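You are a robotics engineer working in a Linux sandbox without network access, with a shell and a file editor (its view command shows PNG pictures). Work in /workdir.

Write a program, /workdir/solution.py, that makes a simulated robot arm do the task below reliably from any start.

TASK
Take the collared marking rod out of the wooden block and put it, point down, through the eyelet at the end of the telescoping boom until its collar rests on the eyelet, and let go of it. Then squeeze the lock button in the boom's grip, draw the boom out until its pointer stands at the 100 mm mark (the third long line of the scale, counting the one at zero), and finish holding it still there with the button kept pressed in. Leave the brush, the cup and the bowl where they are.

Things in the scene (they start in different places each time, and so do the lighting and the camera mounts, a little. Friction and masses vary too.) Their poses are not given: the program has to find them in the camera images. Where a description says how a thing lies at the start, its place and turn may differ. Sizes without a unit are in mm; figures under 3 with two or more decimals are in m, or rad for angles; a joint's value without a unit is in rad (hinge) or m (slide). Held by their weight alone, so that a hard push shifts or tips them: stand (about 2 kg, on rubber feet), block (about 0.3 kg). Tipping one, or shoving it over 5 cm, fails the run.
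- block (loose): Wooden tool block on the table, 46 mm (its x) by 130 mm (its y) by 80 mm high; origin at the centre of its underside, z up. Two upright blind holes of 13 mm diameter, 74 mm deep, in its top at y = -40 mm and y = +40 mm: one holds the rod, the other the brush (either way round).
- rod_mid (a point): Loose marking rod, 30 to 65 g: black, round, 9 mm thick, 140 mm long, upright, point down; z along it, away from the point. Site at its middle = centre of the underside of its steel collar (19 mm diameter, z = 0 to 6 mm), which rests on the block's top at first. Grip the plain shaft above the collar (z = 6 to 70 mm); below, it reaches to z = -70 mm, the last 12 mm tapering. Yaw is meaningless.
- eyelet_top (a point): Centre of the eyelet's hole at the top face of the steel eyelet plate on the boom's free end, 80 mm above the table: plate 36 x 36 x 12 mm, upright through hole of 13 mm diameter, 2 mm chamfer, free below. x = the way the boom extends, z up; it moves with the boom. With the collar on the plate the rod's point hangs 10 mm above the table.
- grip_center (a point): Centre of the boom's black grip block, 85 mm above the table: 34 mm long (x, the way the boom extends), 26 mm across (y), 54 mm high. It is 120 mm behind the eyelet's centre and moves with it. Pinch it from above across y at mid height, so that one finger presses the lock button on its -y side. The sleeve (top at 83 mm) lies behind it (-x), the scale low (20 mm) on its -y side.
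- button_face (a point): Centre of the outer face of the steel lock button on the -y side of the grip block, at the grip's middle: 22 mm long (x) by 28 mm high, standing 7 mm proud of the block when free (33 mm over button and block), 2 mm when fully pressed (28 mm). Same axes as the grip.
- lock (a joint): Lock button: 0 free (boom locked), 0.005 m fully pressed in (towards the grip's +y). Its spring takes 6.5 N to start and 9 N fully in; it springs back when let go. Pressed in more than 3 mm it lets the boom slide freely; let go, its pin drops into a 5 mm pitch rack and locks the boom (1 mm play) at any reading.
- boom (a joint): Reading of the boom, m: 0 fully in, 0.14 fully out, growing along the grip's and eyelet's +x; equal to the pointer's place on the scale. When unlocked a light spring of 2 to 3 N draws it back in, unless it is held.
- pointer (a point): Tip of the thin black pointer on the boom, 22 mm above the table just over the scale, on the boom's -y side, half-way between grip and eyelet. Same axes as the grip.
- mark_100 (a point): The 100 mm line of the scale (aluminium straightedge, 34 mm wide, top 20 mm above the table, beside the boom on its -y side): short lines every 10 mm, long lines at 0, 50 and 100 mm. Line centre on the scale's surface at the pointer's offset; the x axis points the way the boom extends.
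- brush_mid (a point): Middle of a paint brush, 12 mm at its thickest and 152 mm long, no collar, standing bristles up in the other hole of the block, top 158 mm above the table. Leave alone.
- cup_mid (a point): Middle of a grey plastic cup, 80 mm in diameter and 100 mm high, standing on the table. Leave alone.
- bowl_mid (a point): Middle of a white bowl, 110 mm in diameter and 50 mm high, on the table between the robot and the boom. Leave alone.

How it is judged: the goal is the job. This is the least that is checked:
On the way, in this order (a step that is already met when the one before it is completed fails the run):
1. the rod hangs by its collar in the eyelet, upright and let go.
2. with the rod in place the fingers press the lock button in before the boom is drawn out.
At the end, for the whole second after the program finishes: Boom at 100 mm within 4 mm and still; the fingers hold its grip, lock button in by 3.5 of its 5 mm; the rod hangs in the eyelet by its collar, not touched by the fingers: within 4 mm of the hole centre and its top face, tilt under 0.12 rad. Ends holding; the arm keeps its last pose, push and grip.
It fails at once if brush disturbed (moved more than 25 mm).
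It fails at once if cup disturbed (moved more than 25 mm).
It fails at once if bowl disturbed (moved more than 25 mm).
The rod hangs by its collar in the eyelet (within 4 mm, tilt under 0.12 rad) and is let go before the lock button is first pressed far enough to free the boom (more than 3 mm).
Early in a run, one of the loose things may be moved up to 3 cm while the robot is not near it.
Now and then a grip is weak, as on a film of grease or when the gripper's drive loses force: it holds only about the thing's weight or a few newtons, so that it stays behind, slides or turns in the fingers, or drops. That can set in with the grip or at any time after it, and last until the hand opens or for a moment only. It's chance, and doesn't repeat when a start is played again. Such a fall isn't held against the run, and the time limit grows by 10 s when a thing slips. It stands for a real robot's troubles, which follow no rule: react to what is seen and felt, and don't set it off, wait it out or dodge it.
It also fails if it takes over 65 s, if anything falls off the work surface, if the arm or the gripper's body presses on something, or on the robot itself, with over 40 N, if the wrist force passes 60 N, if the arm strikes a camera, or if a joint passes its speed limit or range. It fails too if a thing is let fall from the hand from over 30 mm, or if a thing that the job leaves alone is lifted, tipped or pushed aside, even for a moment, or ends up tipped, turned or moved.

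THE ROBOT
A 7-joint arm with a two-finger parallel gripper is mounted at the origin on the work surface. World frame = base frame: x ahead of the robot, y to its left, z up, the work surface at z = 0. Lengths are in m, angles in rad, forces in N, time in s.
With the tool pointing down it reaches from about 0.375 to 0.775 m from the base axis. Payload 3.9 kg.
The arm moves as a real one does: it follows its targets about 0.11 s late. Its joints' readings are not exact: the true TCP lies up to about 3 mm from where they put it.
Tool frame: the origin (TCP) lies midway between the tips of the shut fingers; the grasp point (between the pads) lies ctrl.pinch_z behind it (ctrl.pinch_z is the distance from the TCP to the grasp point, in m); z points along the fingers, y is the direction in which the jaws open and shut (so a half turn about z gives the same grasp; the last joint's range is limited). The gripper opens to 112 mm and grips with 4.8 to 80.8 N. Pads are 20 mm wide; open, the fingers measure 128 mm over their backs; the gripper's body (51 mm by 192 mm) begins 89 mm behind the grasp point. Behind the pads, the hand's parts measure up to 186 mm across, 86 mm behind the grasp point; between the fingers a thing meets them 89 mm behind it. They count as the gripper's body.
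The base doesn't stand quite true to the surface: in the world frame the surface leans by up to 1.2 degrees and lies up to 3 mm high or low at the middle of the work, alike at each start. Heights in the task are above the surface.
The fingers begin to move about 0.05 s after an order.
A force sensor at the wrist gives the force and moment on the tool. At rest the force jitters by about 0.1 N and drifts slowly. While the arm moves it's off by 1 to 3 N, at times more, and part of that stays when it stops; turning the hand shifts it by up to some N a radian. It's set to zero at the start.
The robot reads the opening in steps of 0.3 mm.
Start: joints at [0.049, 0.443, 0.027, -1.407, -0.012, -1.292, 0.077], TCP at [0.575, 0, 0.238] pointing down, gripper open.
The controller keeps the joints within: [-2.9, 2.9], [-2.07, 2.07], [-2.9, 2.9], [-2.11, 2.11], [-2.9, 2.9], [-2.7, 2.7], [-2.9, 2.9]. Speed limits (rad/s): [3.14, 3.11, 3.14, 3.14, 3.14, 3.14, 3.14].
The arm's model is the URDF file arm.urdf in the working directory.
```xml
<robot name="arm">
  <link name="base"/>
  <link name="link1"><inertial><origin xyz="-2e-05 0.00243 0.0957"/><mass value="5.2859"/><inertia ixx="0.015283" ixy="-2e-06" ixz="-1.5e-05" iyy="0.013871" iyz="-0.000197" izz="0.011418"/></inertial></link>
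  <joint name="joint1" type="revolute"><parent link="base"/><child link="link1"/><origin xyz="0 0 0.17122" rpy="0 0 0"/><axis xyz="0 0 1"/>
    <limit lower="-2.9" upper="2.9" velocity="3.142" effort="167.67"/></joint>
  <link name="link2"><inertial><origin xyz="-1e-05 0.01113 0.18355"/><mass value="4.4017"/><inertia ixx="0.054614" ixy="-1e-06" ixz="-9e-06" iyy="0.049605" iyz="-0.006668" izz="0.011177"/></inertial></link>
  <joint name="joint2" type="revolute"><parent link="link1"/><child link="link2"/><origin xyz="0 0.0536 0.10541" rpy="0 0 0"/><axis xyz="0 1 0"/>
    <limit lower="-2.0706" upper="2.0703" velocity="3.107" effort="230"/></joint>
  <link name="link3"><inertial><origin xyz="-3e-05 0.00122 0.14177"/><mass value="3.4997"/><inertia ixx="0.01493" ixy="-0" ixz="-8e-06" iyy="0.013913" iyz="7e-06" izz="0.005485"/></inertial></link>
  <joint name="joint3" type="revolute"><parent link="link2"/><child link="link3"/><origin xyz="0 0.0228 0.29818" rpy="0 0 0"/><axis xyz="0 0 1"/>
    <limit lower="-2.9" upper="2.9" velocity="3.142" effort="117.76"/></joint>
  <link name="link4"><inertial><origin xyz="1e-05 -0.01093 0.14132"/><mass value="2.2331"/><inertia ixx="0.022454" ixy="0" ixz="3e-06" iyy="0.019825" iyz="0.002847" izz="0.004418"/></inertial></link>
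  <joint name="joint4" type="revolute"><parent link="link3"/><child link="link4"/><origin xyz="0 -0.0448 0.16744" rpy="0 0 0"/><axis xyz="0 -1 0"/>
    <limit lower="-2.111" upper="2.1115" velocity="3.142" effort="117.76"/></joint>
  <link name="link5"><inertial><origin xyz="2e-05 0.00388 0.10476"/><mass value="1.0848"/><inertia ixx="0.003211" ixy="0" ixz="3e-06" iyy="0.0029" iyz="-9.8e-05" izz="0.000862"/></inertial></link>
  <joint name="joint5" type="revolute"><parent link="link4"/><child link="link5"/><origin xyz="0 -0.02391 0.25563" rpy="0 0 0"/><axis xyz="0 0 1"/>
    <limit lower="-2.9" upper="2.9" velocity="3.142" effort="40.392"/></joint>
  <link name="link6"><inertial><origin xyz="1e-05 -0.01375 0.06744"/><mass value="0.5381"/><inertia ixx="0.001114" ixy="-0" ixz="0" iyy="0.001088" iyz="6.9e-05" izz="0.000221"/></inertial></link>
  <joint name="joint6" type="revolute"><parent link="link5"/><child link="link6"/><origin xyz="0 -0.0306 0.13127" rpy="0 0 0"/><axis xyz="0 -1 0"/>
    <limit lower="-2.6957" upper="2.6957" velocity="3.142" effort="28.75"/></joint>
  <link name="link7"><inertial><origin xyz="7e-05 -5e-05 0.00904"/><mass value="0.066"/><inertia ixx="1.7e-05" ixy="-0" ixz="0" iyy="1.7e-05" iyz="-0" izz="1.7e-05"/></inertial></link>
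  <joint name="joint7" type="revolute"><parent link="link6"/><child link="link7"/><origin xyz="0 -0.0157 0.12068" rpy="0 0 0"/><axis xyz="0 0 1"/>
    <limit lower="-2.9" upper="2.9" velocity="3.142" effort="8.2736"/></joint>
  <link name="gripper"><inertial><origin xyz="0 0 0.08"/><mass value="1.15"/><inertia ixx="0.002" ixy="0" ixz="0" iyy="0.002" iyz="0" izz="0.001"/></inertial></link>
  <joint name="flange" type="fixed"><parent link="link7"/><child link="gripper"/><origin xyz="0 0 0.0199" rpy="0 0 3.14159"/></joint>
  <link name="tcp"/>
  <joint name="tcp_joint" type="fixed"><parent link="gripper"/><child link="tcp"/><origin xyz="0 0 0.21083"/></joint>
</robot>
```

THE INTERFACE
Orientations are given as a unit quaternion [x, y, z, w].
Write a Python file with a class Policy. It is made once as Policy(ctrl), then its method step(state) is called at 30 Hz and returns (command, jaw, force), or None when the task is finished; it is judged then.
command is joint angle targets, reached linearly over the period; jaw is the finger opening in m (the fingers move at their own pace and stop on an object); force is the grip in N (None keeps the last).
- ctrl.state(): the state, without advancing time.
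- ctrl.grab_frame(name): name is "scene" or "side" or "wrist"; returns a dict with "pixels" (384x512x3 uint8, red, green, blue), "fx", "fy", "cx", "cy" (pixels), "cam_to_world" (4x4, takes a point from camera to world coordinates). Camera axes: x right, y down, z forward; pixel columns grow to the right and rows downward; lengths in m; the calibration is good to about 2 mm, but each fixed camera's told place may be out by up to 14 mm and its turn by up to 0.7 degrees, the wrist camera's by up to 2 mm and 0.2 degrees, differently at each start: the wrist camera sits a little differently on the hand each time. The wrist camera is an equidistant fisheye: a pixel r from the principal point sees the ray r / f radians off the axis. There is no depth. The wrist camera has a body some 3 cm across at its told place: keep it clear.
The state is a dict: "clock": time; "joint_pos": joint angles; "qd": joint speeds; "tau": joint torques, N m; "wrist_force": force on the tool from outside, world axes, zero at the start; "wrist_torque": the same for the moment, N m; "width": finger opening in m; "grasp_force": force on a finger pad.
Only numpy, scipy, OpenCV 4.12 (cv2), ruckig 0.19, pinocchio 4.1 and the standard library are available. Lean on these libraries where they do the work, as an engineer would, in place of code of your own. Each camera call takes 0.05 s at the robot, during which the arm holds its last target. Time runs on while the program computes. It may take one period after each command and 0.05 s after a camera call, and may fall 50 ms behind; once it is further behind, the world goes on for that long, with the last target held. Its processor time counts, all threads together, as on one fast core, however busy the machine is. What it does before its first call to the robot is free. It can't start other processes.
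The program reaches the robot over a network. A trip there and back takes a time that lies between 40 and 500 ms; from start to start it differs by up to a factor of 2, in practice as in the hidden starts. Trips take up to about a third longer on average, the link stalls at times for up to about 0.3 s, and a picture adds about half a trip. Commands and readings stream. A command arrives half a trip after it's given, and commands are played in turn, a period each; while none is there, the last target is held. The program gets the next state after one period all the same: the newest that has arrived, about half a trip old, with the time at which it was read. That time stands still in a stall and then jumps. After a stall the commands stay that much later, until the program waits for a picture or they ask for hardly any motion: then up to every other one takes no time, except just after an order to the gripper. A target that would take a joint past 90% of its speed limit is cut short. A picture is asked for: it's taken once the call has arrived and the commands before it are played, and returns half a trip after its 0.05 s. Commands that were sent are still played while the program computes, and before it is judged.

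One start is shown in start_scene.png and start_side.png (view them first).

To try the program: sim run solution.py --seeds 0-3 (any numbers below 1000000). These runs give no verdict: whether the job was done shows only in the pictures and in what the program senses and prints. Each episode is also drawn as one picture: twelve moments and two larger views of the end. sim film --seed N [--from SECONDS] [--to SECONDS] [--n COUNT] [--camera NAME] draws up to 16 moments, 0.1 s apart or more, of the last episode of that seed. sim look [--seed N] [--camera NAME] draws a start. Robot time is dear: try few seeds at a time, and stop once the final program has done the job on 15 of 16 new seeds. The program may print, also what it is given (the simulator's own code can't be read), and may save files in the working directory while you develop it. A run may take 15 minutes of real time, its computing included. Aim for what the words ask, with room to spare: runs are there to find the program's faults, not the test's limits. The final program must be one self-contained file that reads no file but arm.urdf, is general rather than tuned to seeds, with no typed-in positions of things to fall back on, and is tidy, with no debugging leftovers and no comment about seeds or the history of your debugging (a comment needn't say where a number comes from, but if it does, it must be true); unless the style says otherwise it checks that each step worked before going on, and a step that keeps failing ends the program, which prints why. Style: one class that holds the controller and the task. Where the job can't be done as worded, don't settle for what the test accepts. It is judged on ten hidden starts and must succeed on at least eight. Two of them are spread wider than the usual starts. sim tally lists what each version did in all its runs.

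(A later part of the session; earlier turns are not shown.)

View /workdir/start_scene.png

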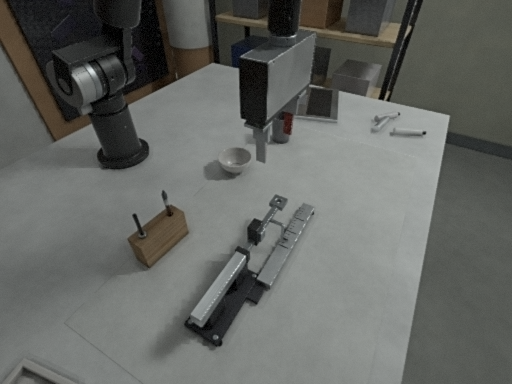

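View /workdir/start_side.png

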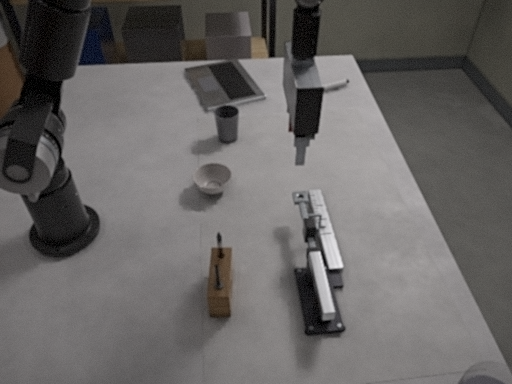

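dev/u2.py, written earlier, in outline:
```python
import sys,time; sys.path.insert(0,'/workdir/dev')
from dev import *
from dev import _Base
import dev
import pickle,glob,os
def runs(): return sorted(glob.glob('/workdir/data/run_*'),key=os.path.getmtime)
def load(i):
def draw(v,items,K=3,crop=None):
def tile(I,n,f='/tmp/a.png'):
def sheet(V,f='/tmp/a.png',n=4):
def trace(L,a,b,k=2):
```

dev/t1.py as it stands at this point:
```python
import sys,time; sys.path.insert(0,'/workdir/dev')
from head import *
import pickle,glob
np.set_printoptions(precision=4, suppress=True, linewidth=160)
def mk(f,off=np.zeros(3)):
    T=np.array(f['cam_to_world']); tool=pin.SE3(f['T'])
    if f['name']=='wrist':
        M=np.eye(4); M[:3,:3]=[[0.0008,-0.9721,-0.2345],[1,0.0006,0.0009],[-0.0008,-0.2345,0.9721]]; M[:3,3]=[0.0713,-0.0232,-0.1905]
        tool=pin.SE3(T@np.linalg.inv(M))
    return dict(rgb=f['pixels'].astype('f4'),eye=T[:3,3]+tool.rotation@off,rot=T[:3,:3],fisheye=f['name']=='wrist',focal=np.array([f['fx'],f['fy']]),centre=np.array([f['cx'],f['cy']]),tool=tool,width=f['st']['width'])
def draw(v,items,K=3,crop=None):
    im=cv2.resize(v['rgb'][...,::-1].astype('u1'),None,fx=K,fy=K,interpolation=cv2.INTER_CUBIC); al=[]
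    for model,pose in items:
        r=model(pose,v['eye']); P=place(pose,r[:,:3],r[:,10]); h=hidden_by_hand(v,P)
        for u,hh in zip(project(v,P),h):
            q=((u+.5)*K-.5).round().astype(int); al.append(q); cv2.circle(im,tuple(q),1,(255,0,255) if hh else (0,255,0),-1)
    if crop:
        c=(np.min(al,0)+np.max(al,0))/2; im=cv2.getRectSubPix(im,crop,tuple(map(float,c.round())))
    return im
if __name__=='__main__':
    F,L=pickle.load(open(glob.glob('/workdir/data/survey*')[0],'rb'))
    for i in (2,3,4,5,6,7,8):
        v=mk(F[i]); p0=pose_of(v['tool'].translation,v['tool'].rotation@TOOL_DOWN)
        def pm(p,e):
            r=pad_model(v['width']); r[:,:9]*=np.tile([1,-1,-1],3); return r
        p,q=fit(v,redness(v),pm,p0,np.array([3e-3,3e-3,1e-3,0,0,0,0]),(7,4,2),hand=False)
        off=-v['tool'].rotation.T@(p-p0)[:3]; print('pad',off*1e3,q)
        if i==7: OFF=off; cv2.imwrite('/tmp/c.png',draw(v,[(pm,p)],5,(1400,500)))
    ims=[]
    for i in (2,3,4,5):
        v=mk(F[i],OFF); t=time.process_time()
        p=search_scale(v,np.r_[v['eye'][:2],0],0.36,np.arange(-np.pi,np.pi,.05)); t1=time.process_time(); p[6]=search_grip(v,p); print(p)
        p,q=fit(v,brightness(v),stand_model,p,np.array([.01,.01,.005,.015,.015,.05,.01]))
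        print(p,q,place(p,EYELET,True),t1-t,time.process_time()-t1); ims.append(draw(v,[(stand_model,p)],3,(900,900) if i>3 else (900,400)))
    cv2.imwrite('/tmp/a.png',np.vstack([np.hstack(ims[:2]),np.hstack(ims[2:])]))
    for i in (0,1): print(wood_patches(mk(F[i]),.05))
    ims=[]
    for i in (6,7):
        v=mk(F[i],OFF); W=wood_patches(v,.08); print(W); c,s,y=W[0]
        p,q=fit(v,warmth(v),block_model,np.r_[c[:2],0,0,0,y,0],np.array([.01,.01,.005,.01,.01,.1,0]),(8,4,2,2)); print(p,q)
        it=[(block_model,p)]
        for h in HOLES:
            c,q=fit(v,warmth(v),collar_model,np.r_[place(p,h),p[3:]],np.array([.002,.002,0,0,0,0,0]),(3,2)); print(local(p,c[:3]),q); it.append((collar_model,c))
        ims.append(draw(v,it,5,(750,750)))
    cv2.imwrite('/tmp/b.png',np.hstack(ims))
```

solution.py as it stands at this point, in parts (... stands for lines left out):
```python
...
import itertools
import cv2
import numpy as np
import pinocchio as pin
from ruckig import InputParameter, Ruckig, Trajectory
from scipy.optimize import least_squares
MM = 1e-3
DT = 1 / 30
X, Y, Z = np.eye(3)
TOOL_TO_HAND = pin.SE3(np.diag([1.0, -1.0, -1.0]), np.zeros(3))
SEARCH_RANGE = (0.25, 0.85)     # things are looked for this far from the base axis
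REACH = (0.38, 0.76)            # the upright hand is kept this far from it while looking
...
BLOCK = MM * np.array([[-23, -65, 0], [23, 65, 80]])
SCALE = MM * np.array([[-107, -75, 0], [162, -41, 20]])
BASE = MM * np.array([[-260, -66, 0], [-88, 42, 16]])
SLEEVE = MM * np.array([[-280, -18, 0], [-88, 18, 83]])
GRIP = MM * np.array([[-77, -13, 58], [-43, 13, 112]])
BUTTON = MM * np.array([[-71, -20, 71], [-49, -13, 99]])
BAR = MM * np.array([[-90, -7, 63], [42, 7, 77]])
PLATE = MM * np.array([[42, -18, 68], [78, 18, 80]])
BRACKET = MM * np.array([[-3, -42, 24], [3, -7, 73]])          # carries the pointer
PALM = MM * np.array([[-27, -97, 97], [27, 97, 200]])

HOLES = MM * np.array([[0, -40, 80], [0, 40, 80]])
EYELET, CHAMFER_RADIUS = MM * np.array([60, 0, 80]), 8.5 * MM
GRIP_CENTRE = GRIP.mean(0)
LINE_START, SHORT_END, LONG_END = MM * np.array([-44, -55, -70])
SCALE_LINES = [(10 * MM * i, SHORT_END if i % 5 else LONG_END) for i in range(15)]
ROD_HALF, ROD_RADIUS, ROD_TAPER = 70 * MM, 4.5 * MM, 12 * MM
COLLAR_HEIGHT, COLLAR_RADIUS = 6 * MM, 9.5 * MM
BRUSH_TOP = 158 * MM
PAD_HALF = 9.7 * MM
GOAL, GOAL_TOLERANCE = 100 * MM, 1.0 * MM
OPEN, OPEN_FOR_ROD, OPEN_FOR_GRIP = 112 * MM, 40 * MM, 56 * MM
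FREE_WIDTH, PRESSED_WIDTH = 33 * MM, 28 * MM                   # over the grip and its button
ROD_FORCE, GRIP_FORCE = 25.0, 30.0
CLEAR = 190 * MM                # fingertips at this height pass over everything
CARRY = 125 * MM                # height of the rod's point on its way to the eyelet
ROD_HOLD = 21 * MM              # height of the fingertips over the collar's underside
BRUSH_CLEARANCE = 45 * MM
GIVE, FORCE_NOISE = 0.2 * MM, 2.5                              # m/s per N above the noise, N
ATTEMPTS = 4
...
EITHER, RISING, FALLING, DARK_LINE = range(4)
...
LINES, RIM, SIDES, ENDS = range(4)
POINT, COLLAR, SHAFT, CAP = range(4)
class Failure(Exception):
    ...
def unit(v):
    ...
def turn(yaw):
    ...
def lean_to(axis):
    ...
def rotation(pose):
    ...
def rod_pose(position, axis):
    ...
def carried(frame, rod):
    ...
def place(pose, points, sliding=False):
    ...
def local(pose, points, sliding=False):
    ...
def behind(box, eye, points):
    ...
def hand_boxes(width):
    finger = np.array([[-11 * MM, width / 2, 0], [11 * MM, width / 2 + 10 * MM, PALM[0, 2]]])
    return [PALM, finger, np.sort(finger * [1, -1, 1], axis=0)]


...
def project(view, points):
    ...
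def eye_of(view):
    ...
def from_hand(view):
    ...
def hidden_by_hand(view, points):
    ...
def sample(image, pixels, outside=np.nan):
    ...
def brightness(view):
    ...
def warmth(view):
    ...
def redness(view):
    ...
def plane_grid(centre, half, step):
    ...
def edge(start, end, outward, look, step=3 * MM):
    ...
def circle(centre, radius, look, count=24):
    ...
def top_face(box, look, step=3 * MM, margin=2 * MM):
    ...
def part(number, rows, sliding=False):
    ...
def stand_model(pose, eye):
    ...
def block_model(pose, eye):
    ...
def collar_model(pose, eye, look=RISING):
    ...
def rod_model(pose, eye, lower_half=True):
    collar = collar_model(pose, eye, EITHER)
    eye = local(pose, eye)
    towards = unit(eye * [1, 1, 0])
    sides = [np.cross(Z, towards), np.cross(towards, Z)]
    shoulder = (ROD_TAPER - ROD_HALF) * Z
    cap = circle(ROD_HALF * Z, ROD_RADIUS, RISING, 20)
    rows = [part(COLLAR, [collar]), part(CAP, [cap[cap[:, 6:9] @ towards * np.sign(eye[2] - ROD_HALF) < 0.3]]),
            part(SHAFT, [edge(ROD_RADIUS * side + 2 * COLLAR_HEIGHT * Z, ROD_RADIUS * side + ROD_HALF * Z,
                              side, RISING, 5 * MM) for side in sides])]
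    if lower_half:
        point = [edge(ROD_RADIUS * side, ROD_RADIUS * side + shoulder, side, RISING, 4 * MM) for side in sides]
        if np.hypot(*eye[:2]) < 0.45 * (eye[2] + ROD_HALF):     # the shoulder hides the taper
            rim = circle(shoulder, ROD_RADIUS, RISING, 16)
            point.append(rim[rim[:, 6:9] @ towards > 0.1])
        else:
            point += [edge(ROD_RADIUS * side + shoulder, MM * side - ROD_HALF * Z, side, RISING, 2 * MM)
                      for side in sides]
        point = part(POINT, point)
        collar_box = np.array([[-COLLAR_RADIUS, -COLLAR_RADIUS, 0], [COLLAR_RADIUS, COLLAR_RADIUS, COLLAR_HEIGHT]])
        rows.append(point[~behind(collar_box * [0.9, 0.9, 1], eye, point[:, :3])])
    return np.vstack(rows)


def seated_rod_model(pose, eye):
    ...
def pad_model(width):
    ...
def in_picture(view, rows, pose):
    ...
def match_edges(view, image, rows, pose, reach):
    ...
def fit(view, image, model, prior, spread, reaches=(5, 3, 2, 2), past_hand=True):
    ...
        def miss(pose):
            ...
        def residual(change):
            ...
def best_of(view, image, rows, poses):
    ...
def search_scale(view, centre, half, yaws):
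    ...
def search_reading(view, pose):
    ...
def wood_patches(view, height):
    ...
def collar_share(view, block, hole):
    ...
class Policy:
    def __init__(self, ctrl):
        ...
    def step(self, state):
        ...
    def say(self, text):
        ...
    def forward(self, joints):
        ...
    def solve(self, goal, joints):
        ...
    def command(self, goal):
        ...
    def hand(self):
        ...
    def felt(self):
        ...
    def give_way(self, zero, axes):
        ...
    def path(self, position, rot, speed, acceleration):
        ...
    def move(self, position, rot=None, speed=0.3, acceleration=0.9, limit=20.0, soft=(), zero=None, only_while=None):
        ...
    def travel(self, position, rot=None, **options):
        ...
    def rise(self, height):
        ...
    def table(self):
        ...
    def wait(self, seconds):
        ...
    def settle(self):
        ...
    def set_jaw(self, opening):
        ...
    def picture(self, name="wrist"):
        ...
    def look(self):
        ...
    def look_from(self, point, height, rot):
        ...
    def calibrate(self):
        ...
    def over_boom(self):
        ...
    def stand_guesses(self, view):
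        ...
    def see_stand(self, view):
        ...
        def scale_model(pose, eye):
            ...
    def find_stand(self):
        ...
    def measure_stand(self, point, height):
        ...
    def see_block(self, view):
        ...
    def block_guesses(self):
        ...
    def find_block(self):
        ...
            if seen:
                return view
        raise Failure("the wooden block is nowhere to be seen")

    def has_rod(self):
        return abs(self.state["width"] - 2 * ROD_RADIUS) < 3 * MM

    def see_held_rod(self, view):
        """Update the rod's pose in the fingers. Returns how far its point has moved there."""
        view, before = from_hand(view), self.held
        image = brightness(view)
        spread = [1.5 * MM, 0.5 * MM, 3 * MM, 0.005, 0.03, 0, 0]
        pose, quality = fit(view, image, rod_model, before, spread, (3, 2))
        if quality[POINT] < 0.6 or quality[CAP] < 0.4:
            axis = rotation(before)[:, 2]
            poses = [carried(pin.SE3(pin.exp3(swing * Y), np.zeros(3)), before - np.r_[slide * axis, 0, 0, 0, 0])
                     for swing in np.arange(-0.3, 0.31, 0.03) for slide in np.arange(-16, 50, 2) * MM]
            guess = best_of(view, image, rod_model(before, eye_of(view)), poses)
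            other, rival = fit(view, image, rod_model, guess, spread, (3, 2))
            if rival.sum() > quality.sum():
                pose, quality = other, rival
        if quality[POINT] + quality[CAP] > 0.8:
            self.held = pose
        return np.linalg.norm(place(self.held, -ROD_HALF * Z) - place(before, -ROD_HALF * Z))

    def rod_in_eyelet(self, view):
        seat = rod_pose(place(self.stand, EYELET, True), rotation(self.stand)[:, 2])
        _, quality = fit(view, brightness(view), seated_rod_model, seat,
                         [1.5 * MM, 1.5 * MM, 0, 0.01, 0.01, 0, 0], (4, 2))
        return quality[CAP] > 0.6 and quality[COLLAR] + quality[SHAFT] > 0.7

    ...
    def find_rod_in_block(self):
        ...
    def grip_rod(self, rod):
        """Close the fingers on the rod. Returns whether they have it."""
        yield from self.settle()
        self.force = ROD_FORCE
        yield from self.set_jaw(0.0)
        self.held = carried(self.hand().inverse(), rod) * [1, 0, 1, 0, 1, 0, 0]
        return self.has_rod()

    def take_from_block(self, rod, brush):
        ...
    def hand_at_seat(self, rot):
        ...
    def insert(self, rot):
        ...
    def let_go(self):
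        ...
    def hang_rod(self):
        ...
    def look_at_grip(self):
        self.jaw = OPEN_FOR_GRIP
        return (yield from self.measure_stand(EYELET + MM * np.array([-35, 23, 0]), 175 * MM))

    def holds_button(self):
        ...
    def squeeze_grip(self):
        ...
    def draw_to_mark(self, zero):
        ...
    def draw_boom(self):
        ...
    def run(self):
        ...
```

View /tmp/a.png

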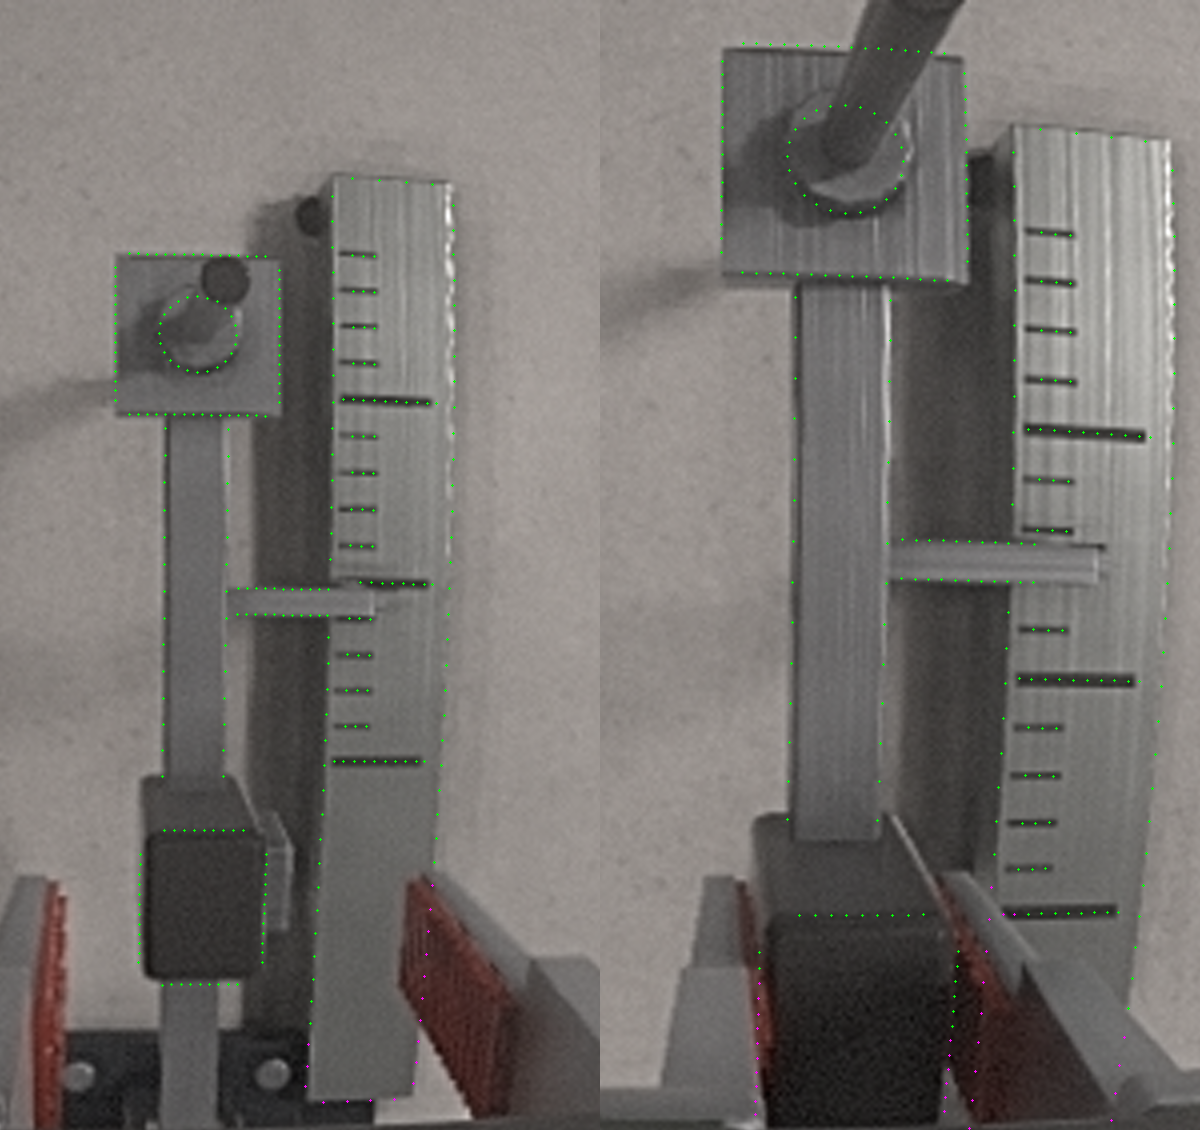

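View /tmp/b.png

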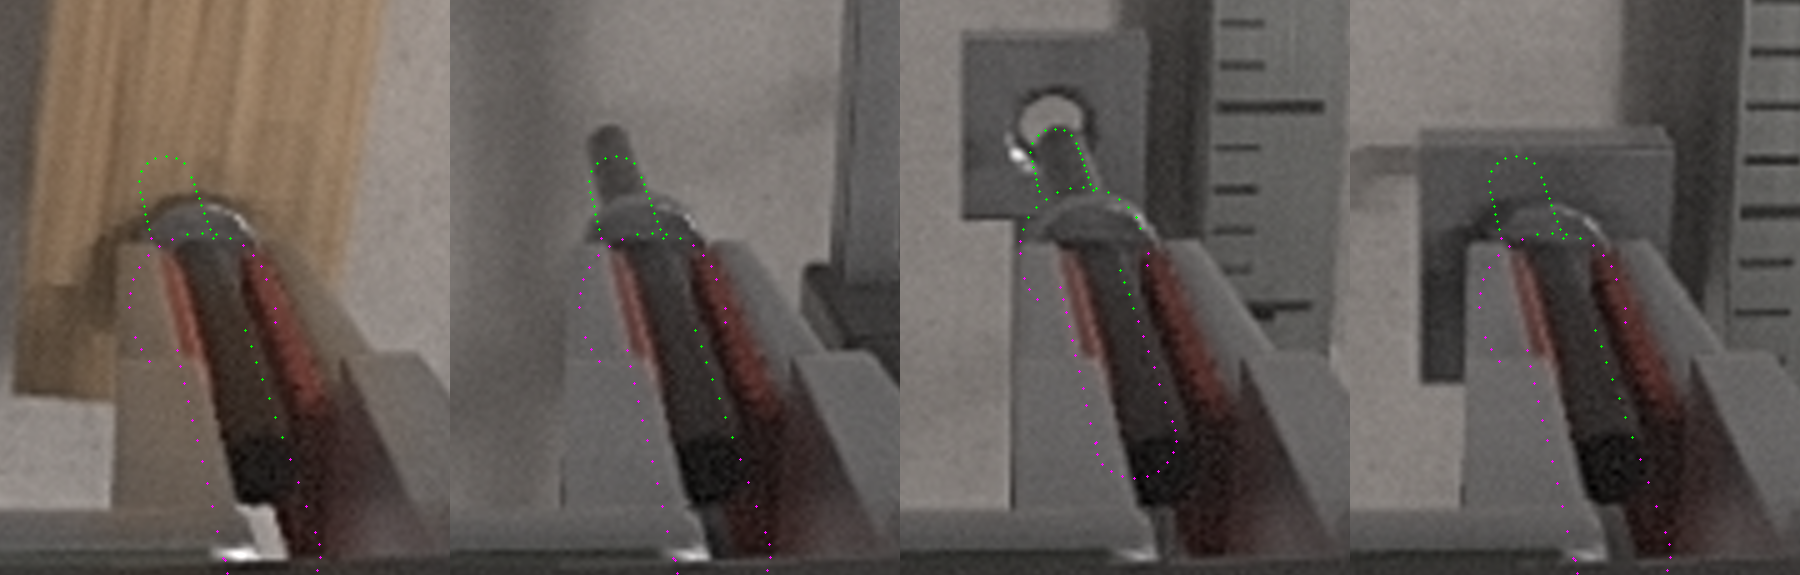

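```bash
cd /workdir; cat > dev/ed.py <<'EOF'
class E:
    def __enter__(s): s.s=open('/workdir/solution.py').read(); return s
    def __call__(s,a,b):
        assert s.s.count(a)==1,(s.s.count(a),a); s.s=s.s.replace(a,b)
    def between(s,a,b,new):
        i=s.s.index(a); j=s.s.index(b,i); s.s=s.s[:i]+new+s.s[j:]
    def __exit__(s,t,*a):
        if t is None:
            open('/workdir/solution.py','w').write(s.s); open('/workdir/dev/dev.py','w').write(s.s+open('/workdir/dev/wrap.py').read())
EOF
cd dev; python - <<'EOF'
from ed import E
with E() as e:
    e("[[-27, -97, 97], [27, 97, 200]]","[[-26, -97, 110], [26, 97, 200]]")
    e('''[[-11 * MM, width / 2, 0], [11 * MM, width / 2 + 10 * MM, PALM[0, 2]]]''','''[[-10 * MM, width / 2 + MM, 0], [10 * MM, width / 2 + 10 * MM, PALM[0, 2]]]''')
    e.between('    cap = circle(ROD_HALF * Z','            part(SHAFT','''    end_on = np.hypot(*eye[:2]) < 0.8 * (eye[2] - ROD_HALF)     # the cap shows, darker than the shaft
    cap = circle(ROD_HALF * Z, ROD_RADIUS, RISING, 20)
    rows = [part(COLLAR, [collar]),
            part(CAP, [cap[end_on | (cap[:, 6:9] @ towards * np.sign(eye[2] - ROD_HALF) < 0.3)]]),
''')
EOF
python -c "
from u2 import *
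V,L=load(-1); I=[];J=[]
for i in (4,5,6,7):
  for d in (.015,-.015,0):
    v=V[i]; p=pol(v); p.held=np.array([-.0006,0,-.021+d,0,0,0,0]); t=time.process_time();print(i,p.see_held_rod(v),time.process_time()-t)
  J.append(draw(from_hand(v),[(rod_model,p.held)],5)[850:1425,1275:1725])
tile(J,4,'/tmp/b.png')
"
```

View /tmp/b.png

```text
       rod_model [-0.0013  0.     -0.0053  0.0005  0.0167  0.      0.    ] [0.14 1.   0.27 0.38]
       rod_model [ 0.0023 -0.      0.0126 -0.0047  0.1761  0.      0.    ] [0.11 0.29 0.44 0.3 ]
4 0.0 0.5293111910000001
       rod_model [-0.0015  0.0004 -0.0356  0.0033  0.0146  0.      0.    ] [0.25 0.5  0.55 0.23]
       rod_model [-0.0009  0.0004 -0.0247 -0.0001  0.0137  0.      0.    ] [0.19 1.   0.55 0.38]
4 0.0 0.36669524900000017
       rod_model [-0.0005  0.0005 -0.0219  0.0044  0.0028  0.      0.    ] [0.19 0.91 0.73 0.46]
       rod_model [-0.0011  0.0002 -0.026   0.0051 -0.008   0.      0.    ] [0.14 0.92 0.64 0.31]
4 0.0 0.397764735
       rod_model [-0.0013 -0.0003 -0.0064 -0.0014 -0.0075  0.      0.    ] [0.43 0.83 0.64 0.14]
       rod_model [-0.0012 -0.0003 -0.0262  0.0013 -0.0088  0.      0.    ] [0.68 0.77 0.91 0.85]
5 0.020214710688720293 0.3988170819999999
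       rod_model [-0.0022 -0.0004 -0.0363 -0.0071  0.0168  0.      0.    ] [0.71 0.43 1.   0.23]
       rod_model [-0.0012 -0.0003 -0.0262  0.0013 -0.0088  0.      0.    ] [0.68 0.77 0.91 0.85]
5 0.009788300563737614 0.559985814
       rod_model [-0.001  -0.0002 -0.0256  0.0011 -0.0076  0.      0.    ] [0.64 0.77 0.91 0.69]
5 0.0046182972742209935 0.04421748200000053
       rod_model [-0.0017  0.0004 -0.0075 -0.0025 -0.0042  0.      0.    ] [0.43 0.83 0.36 0.14]
       rod_model [-0.0017  0.0001 -0.0269  0.0033 -0.0089  0.      0.    ] [0.76 0.77 0.91 0.46]
6 0.020856431398937645 0.5133225559999994
       rod_model [-0.0016  0.0001 -0.0348 -0.0046  0.0171  0.      0.    ] [0.74 0.43 0.82 0.31]
       rod_model [-0.0017  0.0001 -0.0269  0.0033 -0.0089  0.      0.    ] [0.76 0.77 0.91 0.46]
6 0.009171463165415065 0.49778469900000033
       rod_model [-0.0007  0.0005 -0.0233  0.0031 -0.0018  0.      0.    ] [0.67 0.64 0.91 0.54]
6 0.0024269889850697434 0.04569310799999915
       rod_model [-0.0005  0.     -0.0066  0.0065 -0.0101  0.      0.    ] [0.17 0.33 0.55 0.29]
       rod_model [-0.0006  0.0003 -0.0252  0.0076 -0.0066  0.      0.    ] [0.24 0.62 0.64 0.69]
7 0.019267680189485648 0.48802340000000033
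       rod_model [-0.0022 -0.0003 -0.0373 -0.0022  0.0176  0.      0.    ] [0.3  0.29 0.73 0.54]
       rod_model [-0.0154 -0.0008 -0.0707 -0.0052  0.2135  0.      0.    ] [0.75 0.54 0.27 0.36]
7 0.0444097224926398 0.45192866200000026
       rod_model [-0.001  -0.     -0.0221  0.0042  0.0012  0.      0.    ] [0.14 0.45 0.55 0.23]
       rod_model [-0.0146 -0.0006 -0.0683 -0.0067  0.2132  0.      0.    ] [0.75 0.62 0.18 0.29]
7 0.05402336701944934 0.45293471100000016
```

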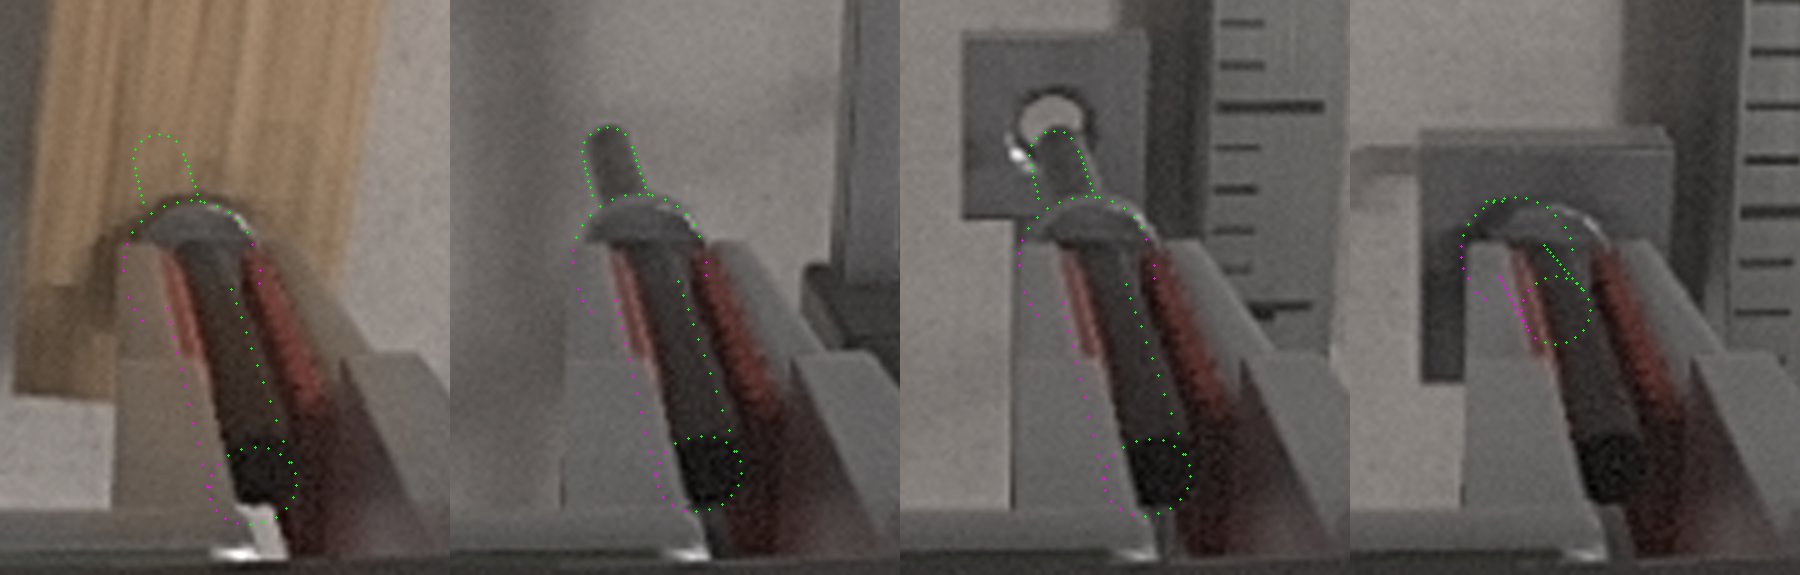

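```bash
cd /workdir/dev; python - <<'EOF'
from ed import E
with E() as e:
    e.between('    def see_held_rod','    def rod_in_eyelet','''    def see_held_rod(self, view):
        return 0

''')
    e('''* [1, 0, 1, 0, 1, 0, 0]
''','''* [1, 0, 1, 0, 1, 0, 0]
        self.picture()
''')
    e("EYELET + MM * np.array([-35, 23, 0])","EYELET + MM * np.array([-45, 15, 0])")
EOF
cd ..; time sim run dev/dev.py --seeds 2-5
```

```text
seed 2: ran (40.79 s, 1.33 s of it while the program computed)
  peaks (forces smoothed over 0.04 s; joint_speed as a share of its limit): {'wrist_N': 21.89, 'joint_speed': 0.5}
  printed:
    data/run_216872647.pkl
           <lambda> [-0.0015 -0.0005  0.0004  0.      0.      0.      0.    ] [0.73 0.   0.   0.  ]
           stand_model [0.6309 0.0584 0.0018 0.0097 0.0083 1.4114 0.0553] [1.   0.94 0.8  0.82]
           block_model [ 0.4757 -0.0341  0.0034  0.      0.      2.885   0.    ] [0.95 0.   0.   0.  ]
           block_model [ 0.4769 -0.0347 -0.0013 -0.0013 -0.0052  2.8782  0.    ] [1. 0. 0. 0.]
           collar_model [ 0.4875  0.0028  0.0787 -0.0013 -0.0052  0.      0.    ] [0.75 0.   0.   0.  ]
           stand_model [ 0.6488  0.0674  0.005   0.0037 -0.0052  1.4099  0.0536] [0.98 0.75 0.66 0.73]
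           stand_model [ 0.6494  0.0673  0.0037  0.0017 -0.0088  1.4095  0.0552] [1.   0.78 0.89 0.54]
           seated_rod_model [ 0.6675  0.1816  0.084   0.0102 -0.0223  0.      0.    ] [0.   0.8  0.55 0.8 ]
     16.0 s  the rod hangs in the eyelet
           stand_model [ 0.6495  0.0677  0.0046  0.0028 -0.007   1.4103  0.0515] [1.   0.72 0.72 0.48]
           stand_model [ 0.6566  0.1126  0.0051  0.0022 -0.0032  1.4127  0.0565] [1.   0.79 0.76 0.58]
           stand_model [ 0.6568  0.1126  0.0053  0.0017 -0.0022  1.4114  0.1009] [0.96 0.7  0.81 0.48]
           stand_model [ 0.6568  0.1126  0.0054  0.0015 -0.0019  1.4117  0.1008] [0.96 0.68 0.78 0.45]
           stand_model [ 0.6567  0.1126  0.0055  0.0007 -0.0016  1.4116  0.1007] [0.96 0.68 0.78 0.45]
           stand_model [ 0.6567  0.1126  0.0055  0.0007 -0.0015  1.4116  0.1007] [0.96 0.68 0.78 0.45]
     25.7 s  the scale cannot be read
     25.7 s  taking a fresh hold of the grip
           stand_model [ 0.6553  0.1125  0.0053  0.0008 -0.0017  1.4118  0.0982] [0.97 0.87 0.78 0.68]
           seated_rod_model [ 0.6807  0.2689  0.0855  0.0132 -0.0212  0.      0.    ] [0.  0.8 0.5 0.7]
           stand_model [ 0.6556  0.113   0.0053 -0.0005 -0.0032  1.4105  0.0969] [0.94 0.71 0.78 0.61]
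           stand_model [ 0.6559  0.1129  0.0051  0.0001 -0.0043  1.4122  0.0972] [0.93 0.73 0.79 0.58]
           stand_model [0.6552 0.1182 0.0075 0.0039 0.0016 1.408  0.0977] [0.87 0.73 0.76 0.43]
           stand_model [0.6553 0.1181 0.0073 0.0019 0.0009 1.4079 0.0983] [0.88 0.73 0.78 0.52]
           stand_model [0.6557 0.119  0.0086 0.0064 0.0029 1.4095 0.1005] [0.96 0.78 0.74 0.49]
           stand_model [0.6558 0.119  0.0081 0.0044 0.0007 1.4079 0.1   ] [0.96 0.75 0.77 0.62]
           stand_model [0.6554 0.1191 0.0084 0.0071 0.002  1.4091 0.1011] [0.96 0.7  0.75 0.45]
           stand_model [0.6553 0.1191 0.0089 0.0013 0.0023 1.4075 0.1008] [0.96 0.7  0.75 0.48]
           stand_model [0.6555 0.1191 0.0084 0.0048 0.0018 1.4086 0.101 ] [0.96 0.74 0.75 0.46]
     39.4 s  holding the boom at 101.0 mm, 27.8 mm open
seed 3: ran (29.85 s, 0.44 s of it while the program computed)
  peaks (forces smoothed over 0.04 s; joint_speed as a share of its limit): {'wrist_N': 17.58, 'joint_speed': 0.57}
  printed:
    data/run_216872660.pkl
           <lambda> [ 0.0004 -0.0002  0.0003  0.      0.      0.      0.    ] [0.66 0.   0.   0.  ]
           stand_model [ 0.6283 -0.0611  0.0027 -0.0064  0.0085  1.6911  0.0345] [0.98 0.97 0.91 0.6 ]
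           block_model [ 0.4644 -0.1767  0.0036  0.0006  0.0002  2.9468  0.    ] [0.98 0.   0.   0.  ]
           block_model [ 0.4664 -0.1762  0.0002 -0.0008 -0.0038  2.9456  0.    ] [0.99 0.   0.   0.  ]
           collar_model [ 0.4743 -0.1397  0.0802 -0.0008 -0.0038  0.      0.    ] [0.85 0.   0.   0.  ]
           stand_model [ 0.6519 -0.0697  0.0066  0.0026 -0.0027  1.6967  0.0344] [1.   0.8  0.5  0.65]
           stand_model [ 0.6519 -0.0699  0.0052 -0.0004 -0.0008  1.6927  0.035 ] [1.   0.79 0.82 0.69]
           seated_rod_model [ 0.6401  0.0256  0.0852  0.0061 -0.0189  0.      0.    ] [0.   0.7  0.55 0.75]
     16.4 s  the rod hangs in the eyelet
           stand_model [ 0.6525 -0.0694  0.0056  0.0043 -0.0012  1.6904  0.0315] [1.   0.77 0.68 0.51]
           stand_model [ 0.6531 -0.0696  0.0057  0.0017 -0.0039  1.6913  0.0967] [0.96 0.78 0.75 0.48]
           stand_model [ 0.653  -0.0697  0.0061  0.0003 -0.0015  1.6917  0.1007] [0.98 0.84 0.72 0.51]
           stand_model [ 0.6529 -0.0697  0.0062 -0.0012 -0.0016  1.6911  0.1007] [0.98 0.84 0.71 0.48]
     28.4 s  holding the boom at 100.7 mm, 27.8 mm open
seed 4: ran (29.21 s, 0.49 s of it while the program computed)
  peaks (forces smoothed over 0.04 s; joint_speed as a share of its limit): {'wrist_N': 17.11, 'joint_speed': 0.59}
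  printed:
    data/run_216872652.pkl
           <lambda> [ 0.0005 -0.0003  0.0006  0.      0.      0.      0.    ] [0.96 0.   0.   0.  ]
           stand_model [ 0.6203 -0.0763  0.0014  0.0023  0.0105  1.406   0.0282] [1.   0.98 0.88 0.71]
           block_model [ 0.4269 -0.2195 -0.0016  0.0001  0.0001  2.956   0.    ] [1. 0. 0. 0.]
           block_model [ 0.4278 -0.2196 -0.0014 -0.0011 -0.0069  2.9579  0.    ] [0.98 0.   0.   0.  ]
           collar_model [ 0.4204 -0.2605  0.0786 -0.0011 -0.0069  0.      0.    ] [0.75 0.   0.   0.  ]
           stand_model [ 0.6393 -0.0852  0.0022 -0.0029  0.0013  1.4024  0.029 ] [0.98 0.73 0.64 0.69]
           stand_model [ 0.64   -0.0852 -0.0008 -0.0012  0.0035  1.4039  0.0286] [0.98 0.85 0.92 0.79]
           seated_rod_model [ 0.6539  0.0026  0.079  -0.0183 -0.0035  0.      0.    ] [0.  0.7 0.5 0.9]
     16.2 s  the rod hangs in the eyelet
           stand_model [ 0.6396 -0.085   0.0034  0.0067  0.0114  1.4057  0.0263] [1.   0.75 0.62 0.51]
           stand_model [ 0.6389 -0.0877  0.0047  0.0068  0.0155  1.4008  0.1033] [0.83 0.67 0.76 0.54]
           stand_model [ 0.6398 -0.0878  0.0043  0.0063  0.015   1.3981  0.1014] [0.81 0.59 0.72 0.46]
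           stand_model [ 0.6411 -0.0774  0.004  -0.0026  0.004   1.3872  0.0927] [0.94 0.64 0.74 0.72]
           stand_model [ 0.6408 -0.0773  0.0034  0.0014  0.0007  1.3901  0.0966] [0.91 0.66 0.75 0.46]
           stand_model [ 0.6411 -0.0774  0.0028  0.0045 -0.001   1.3914  0.1007] [0.95 0.69 0.78 0.46]
           stand_model [ 0.6413 -0.0774  0.0026  0.0073 -0.0019  1.3928  0.1009] [0.95 0.73 0.74 0.45]
           stand_model [ 0.6411 -0.0774  0.0029  0.0047 -0.0006  1.3922  0.1007] [0.95 0.71 0.75 0.46]
     27.7 s  holding the boom at 100.7 mm, 27.8 mm open
seed 5: ran (18.2 s, 0.43 s of it while the program computed)
  peaks (forces smoothed over 0.04 s; joint_speed as a share of its limit): {'wrist_N': 35.16, 'joint_speed': 0.54}
  printed:
    data/run_216872648.pkl
           <lambda> [ 0.001  -0.0011  0.0009  0.      0.      0.      0.    ] [0.86 0.   0.   0.  ]
           stand_model [0.5997 0.0066 0.002  0.0029 0.0095 1.3988 0.0193] [1.   0.84 0.84 0.9 ]
           block_model [ 0.4207 -0.0642  0.0036 -0.0005 -0.0001  0.0207  0.    ] [0.85 0.   0.   0.  ]
           block_model [ 0.4207 -0.0626  0.0072  0.0012  0.0008  0.0269  0.    ] [0.8 0.  0.  0. ]
           collar_model [ 0.4208 -0.0245  0.0872  0.0012  0.0008  0.      0.    ] [0.8 0.  0.  0. ]
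           stand_model [ 0.575   0.0176  0.0036  0.0022 -0.0029  1.3997  0.02  ] [0.96 0.81 0.91 0.63]
           stand_model [ 0.5755  0.018   0.0016  0.0007 -0.003   1.3986  0.0192] [0.98 0.83 0.89 0.82]
           seated_rod_model [ 0.5886  0.0955  0.0817  0.0136 -0.0011  0.      0.    ] [0.   0.35 0.32 0.25]
           block_model [ 0.4199 -0.0642  0.0038  0.0008  0.0006  0.0329  0.    ] [0.83 0.   0.   0.  ]
     16.8 s  giving up: the rod is not in the block
seed 2 drawn, picture: /workdir/pics/film_6_2.png
seed 3 drawn, picture: /workdir/pics/film_6_3.png
seed 4 drawn, picture: /workdir/pics/film_6_4.png
seed 5 drawn, picture: /workdir/pics/film_6_5.png
4 run

real	1m46.255s
user	0m0.047s
sys	0m0.034s
```

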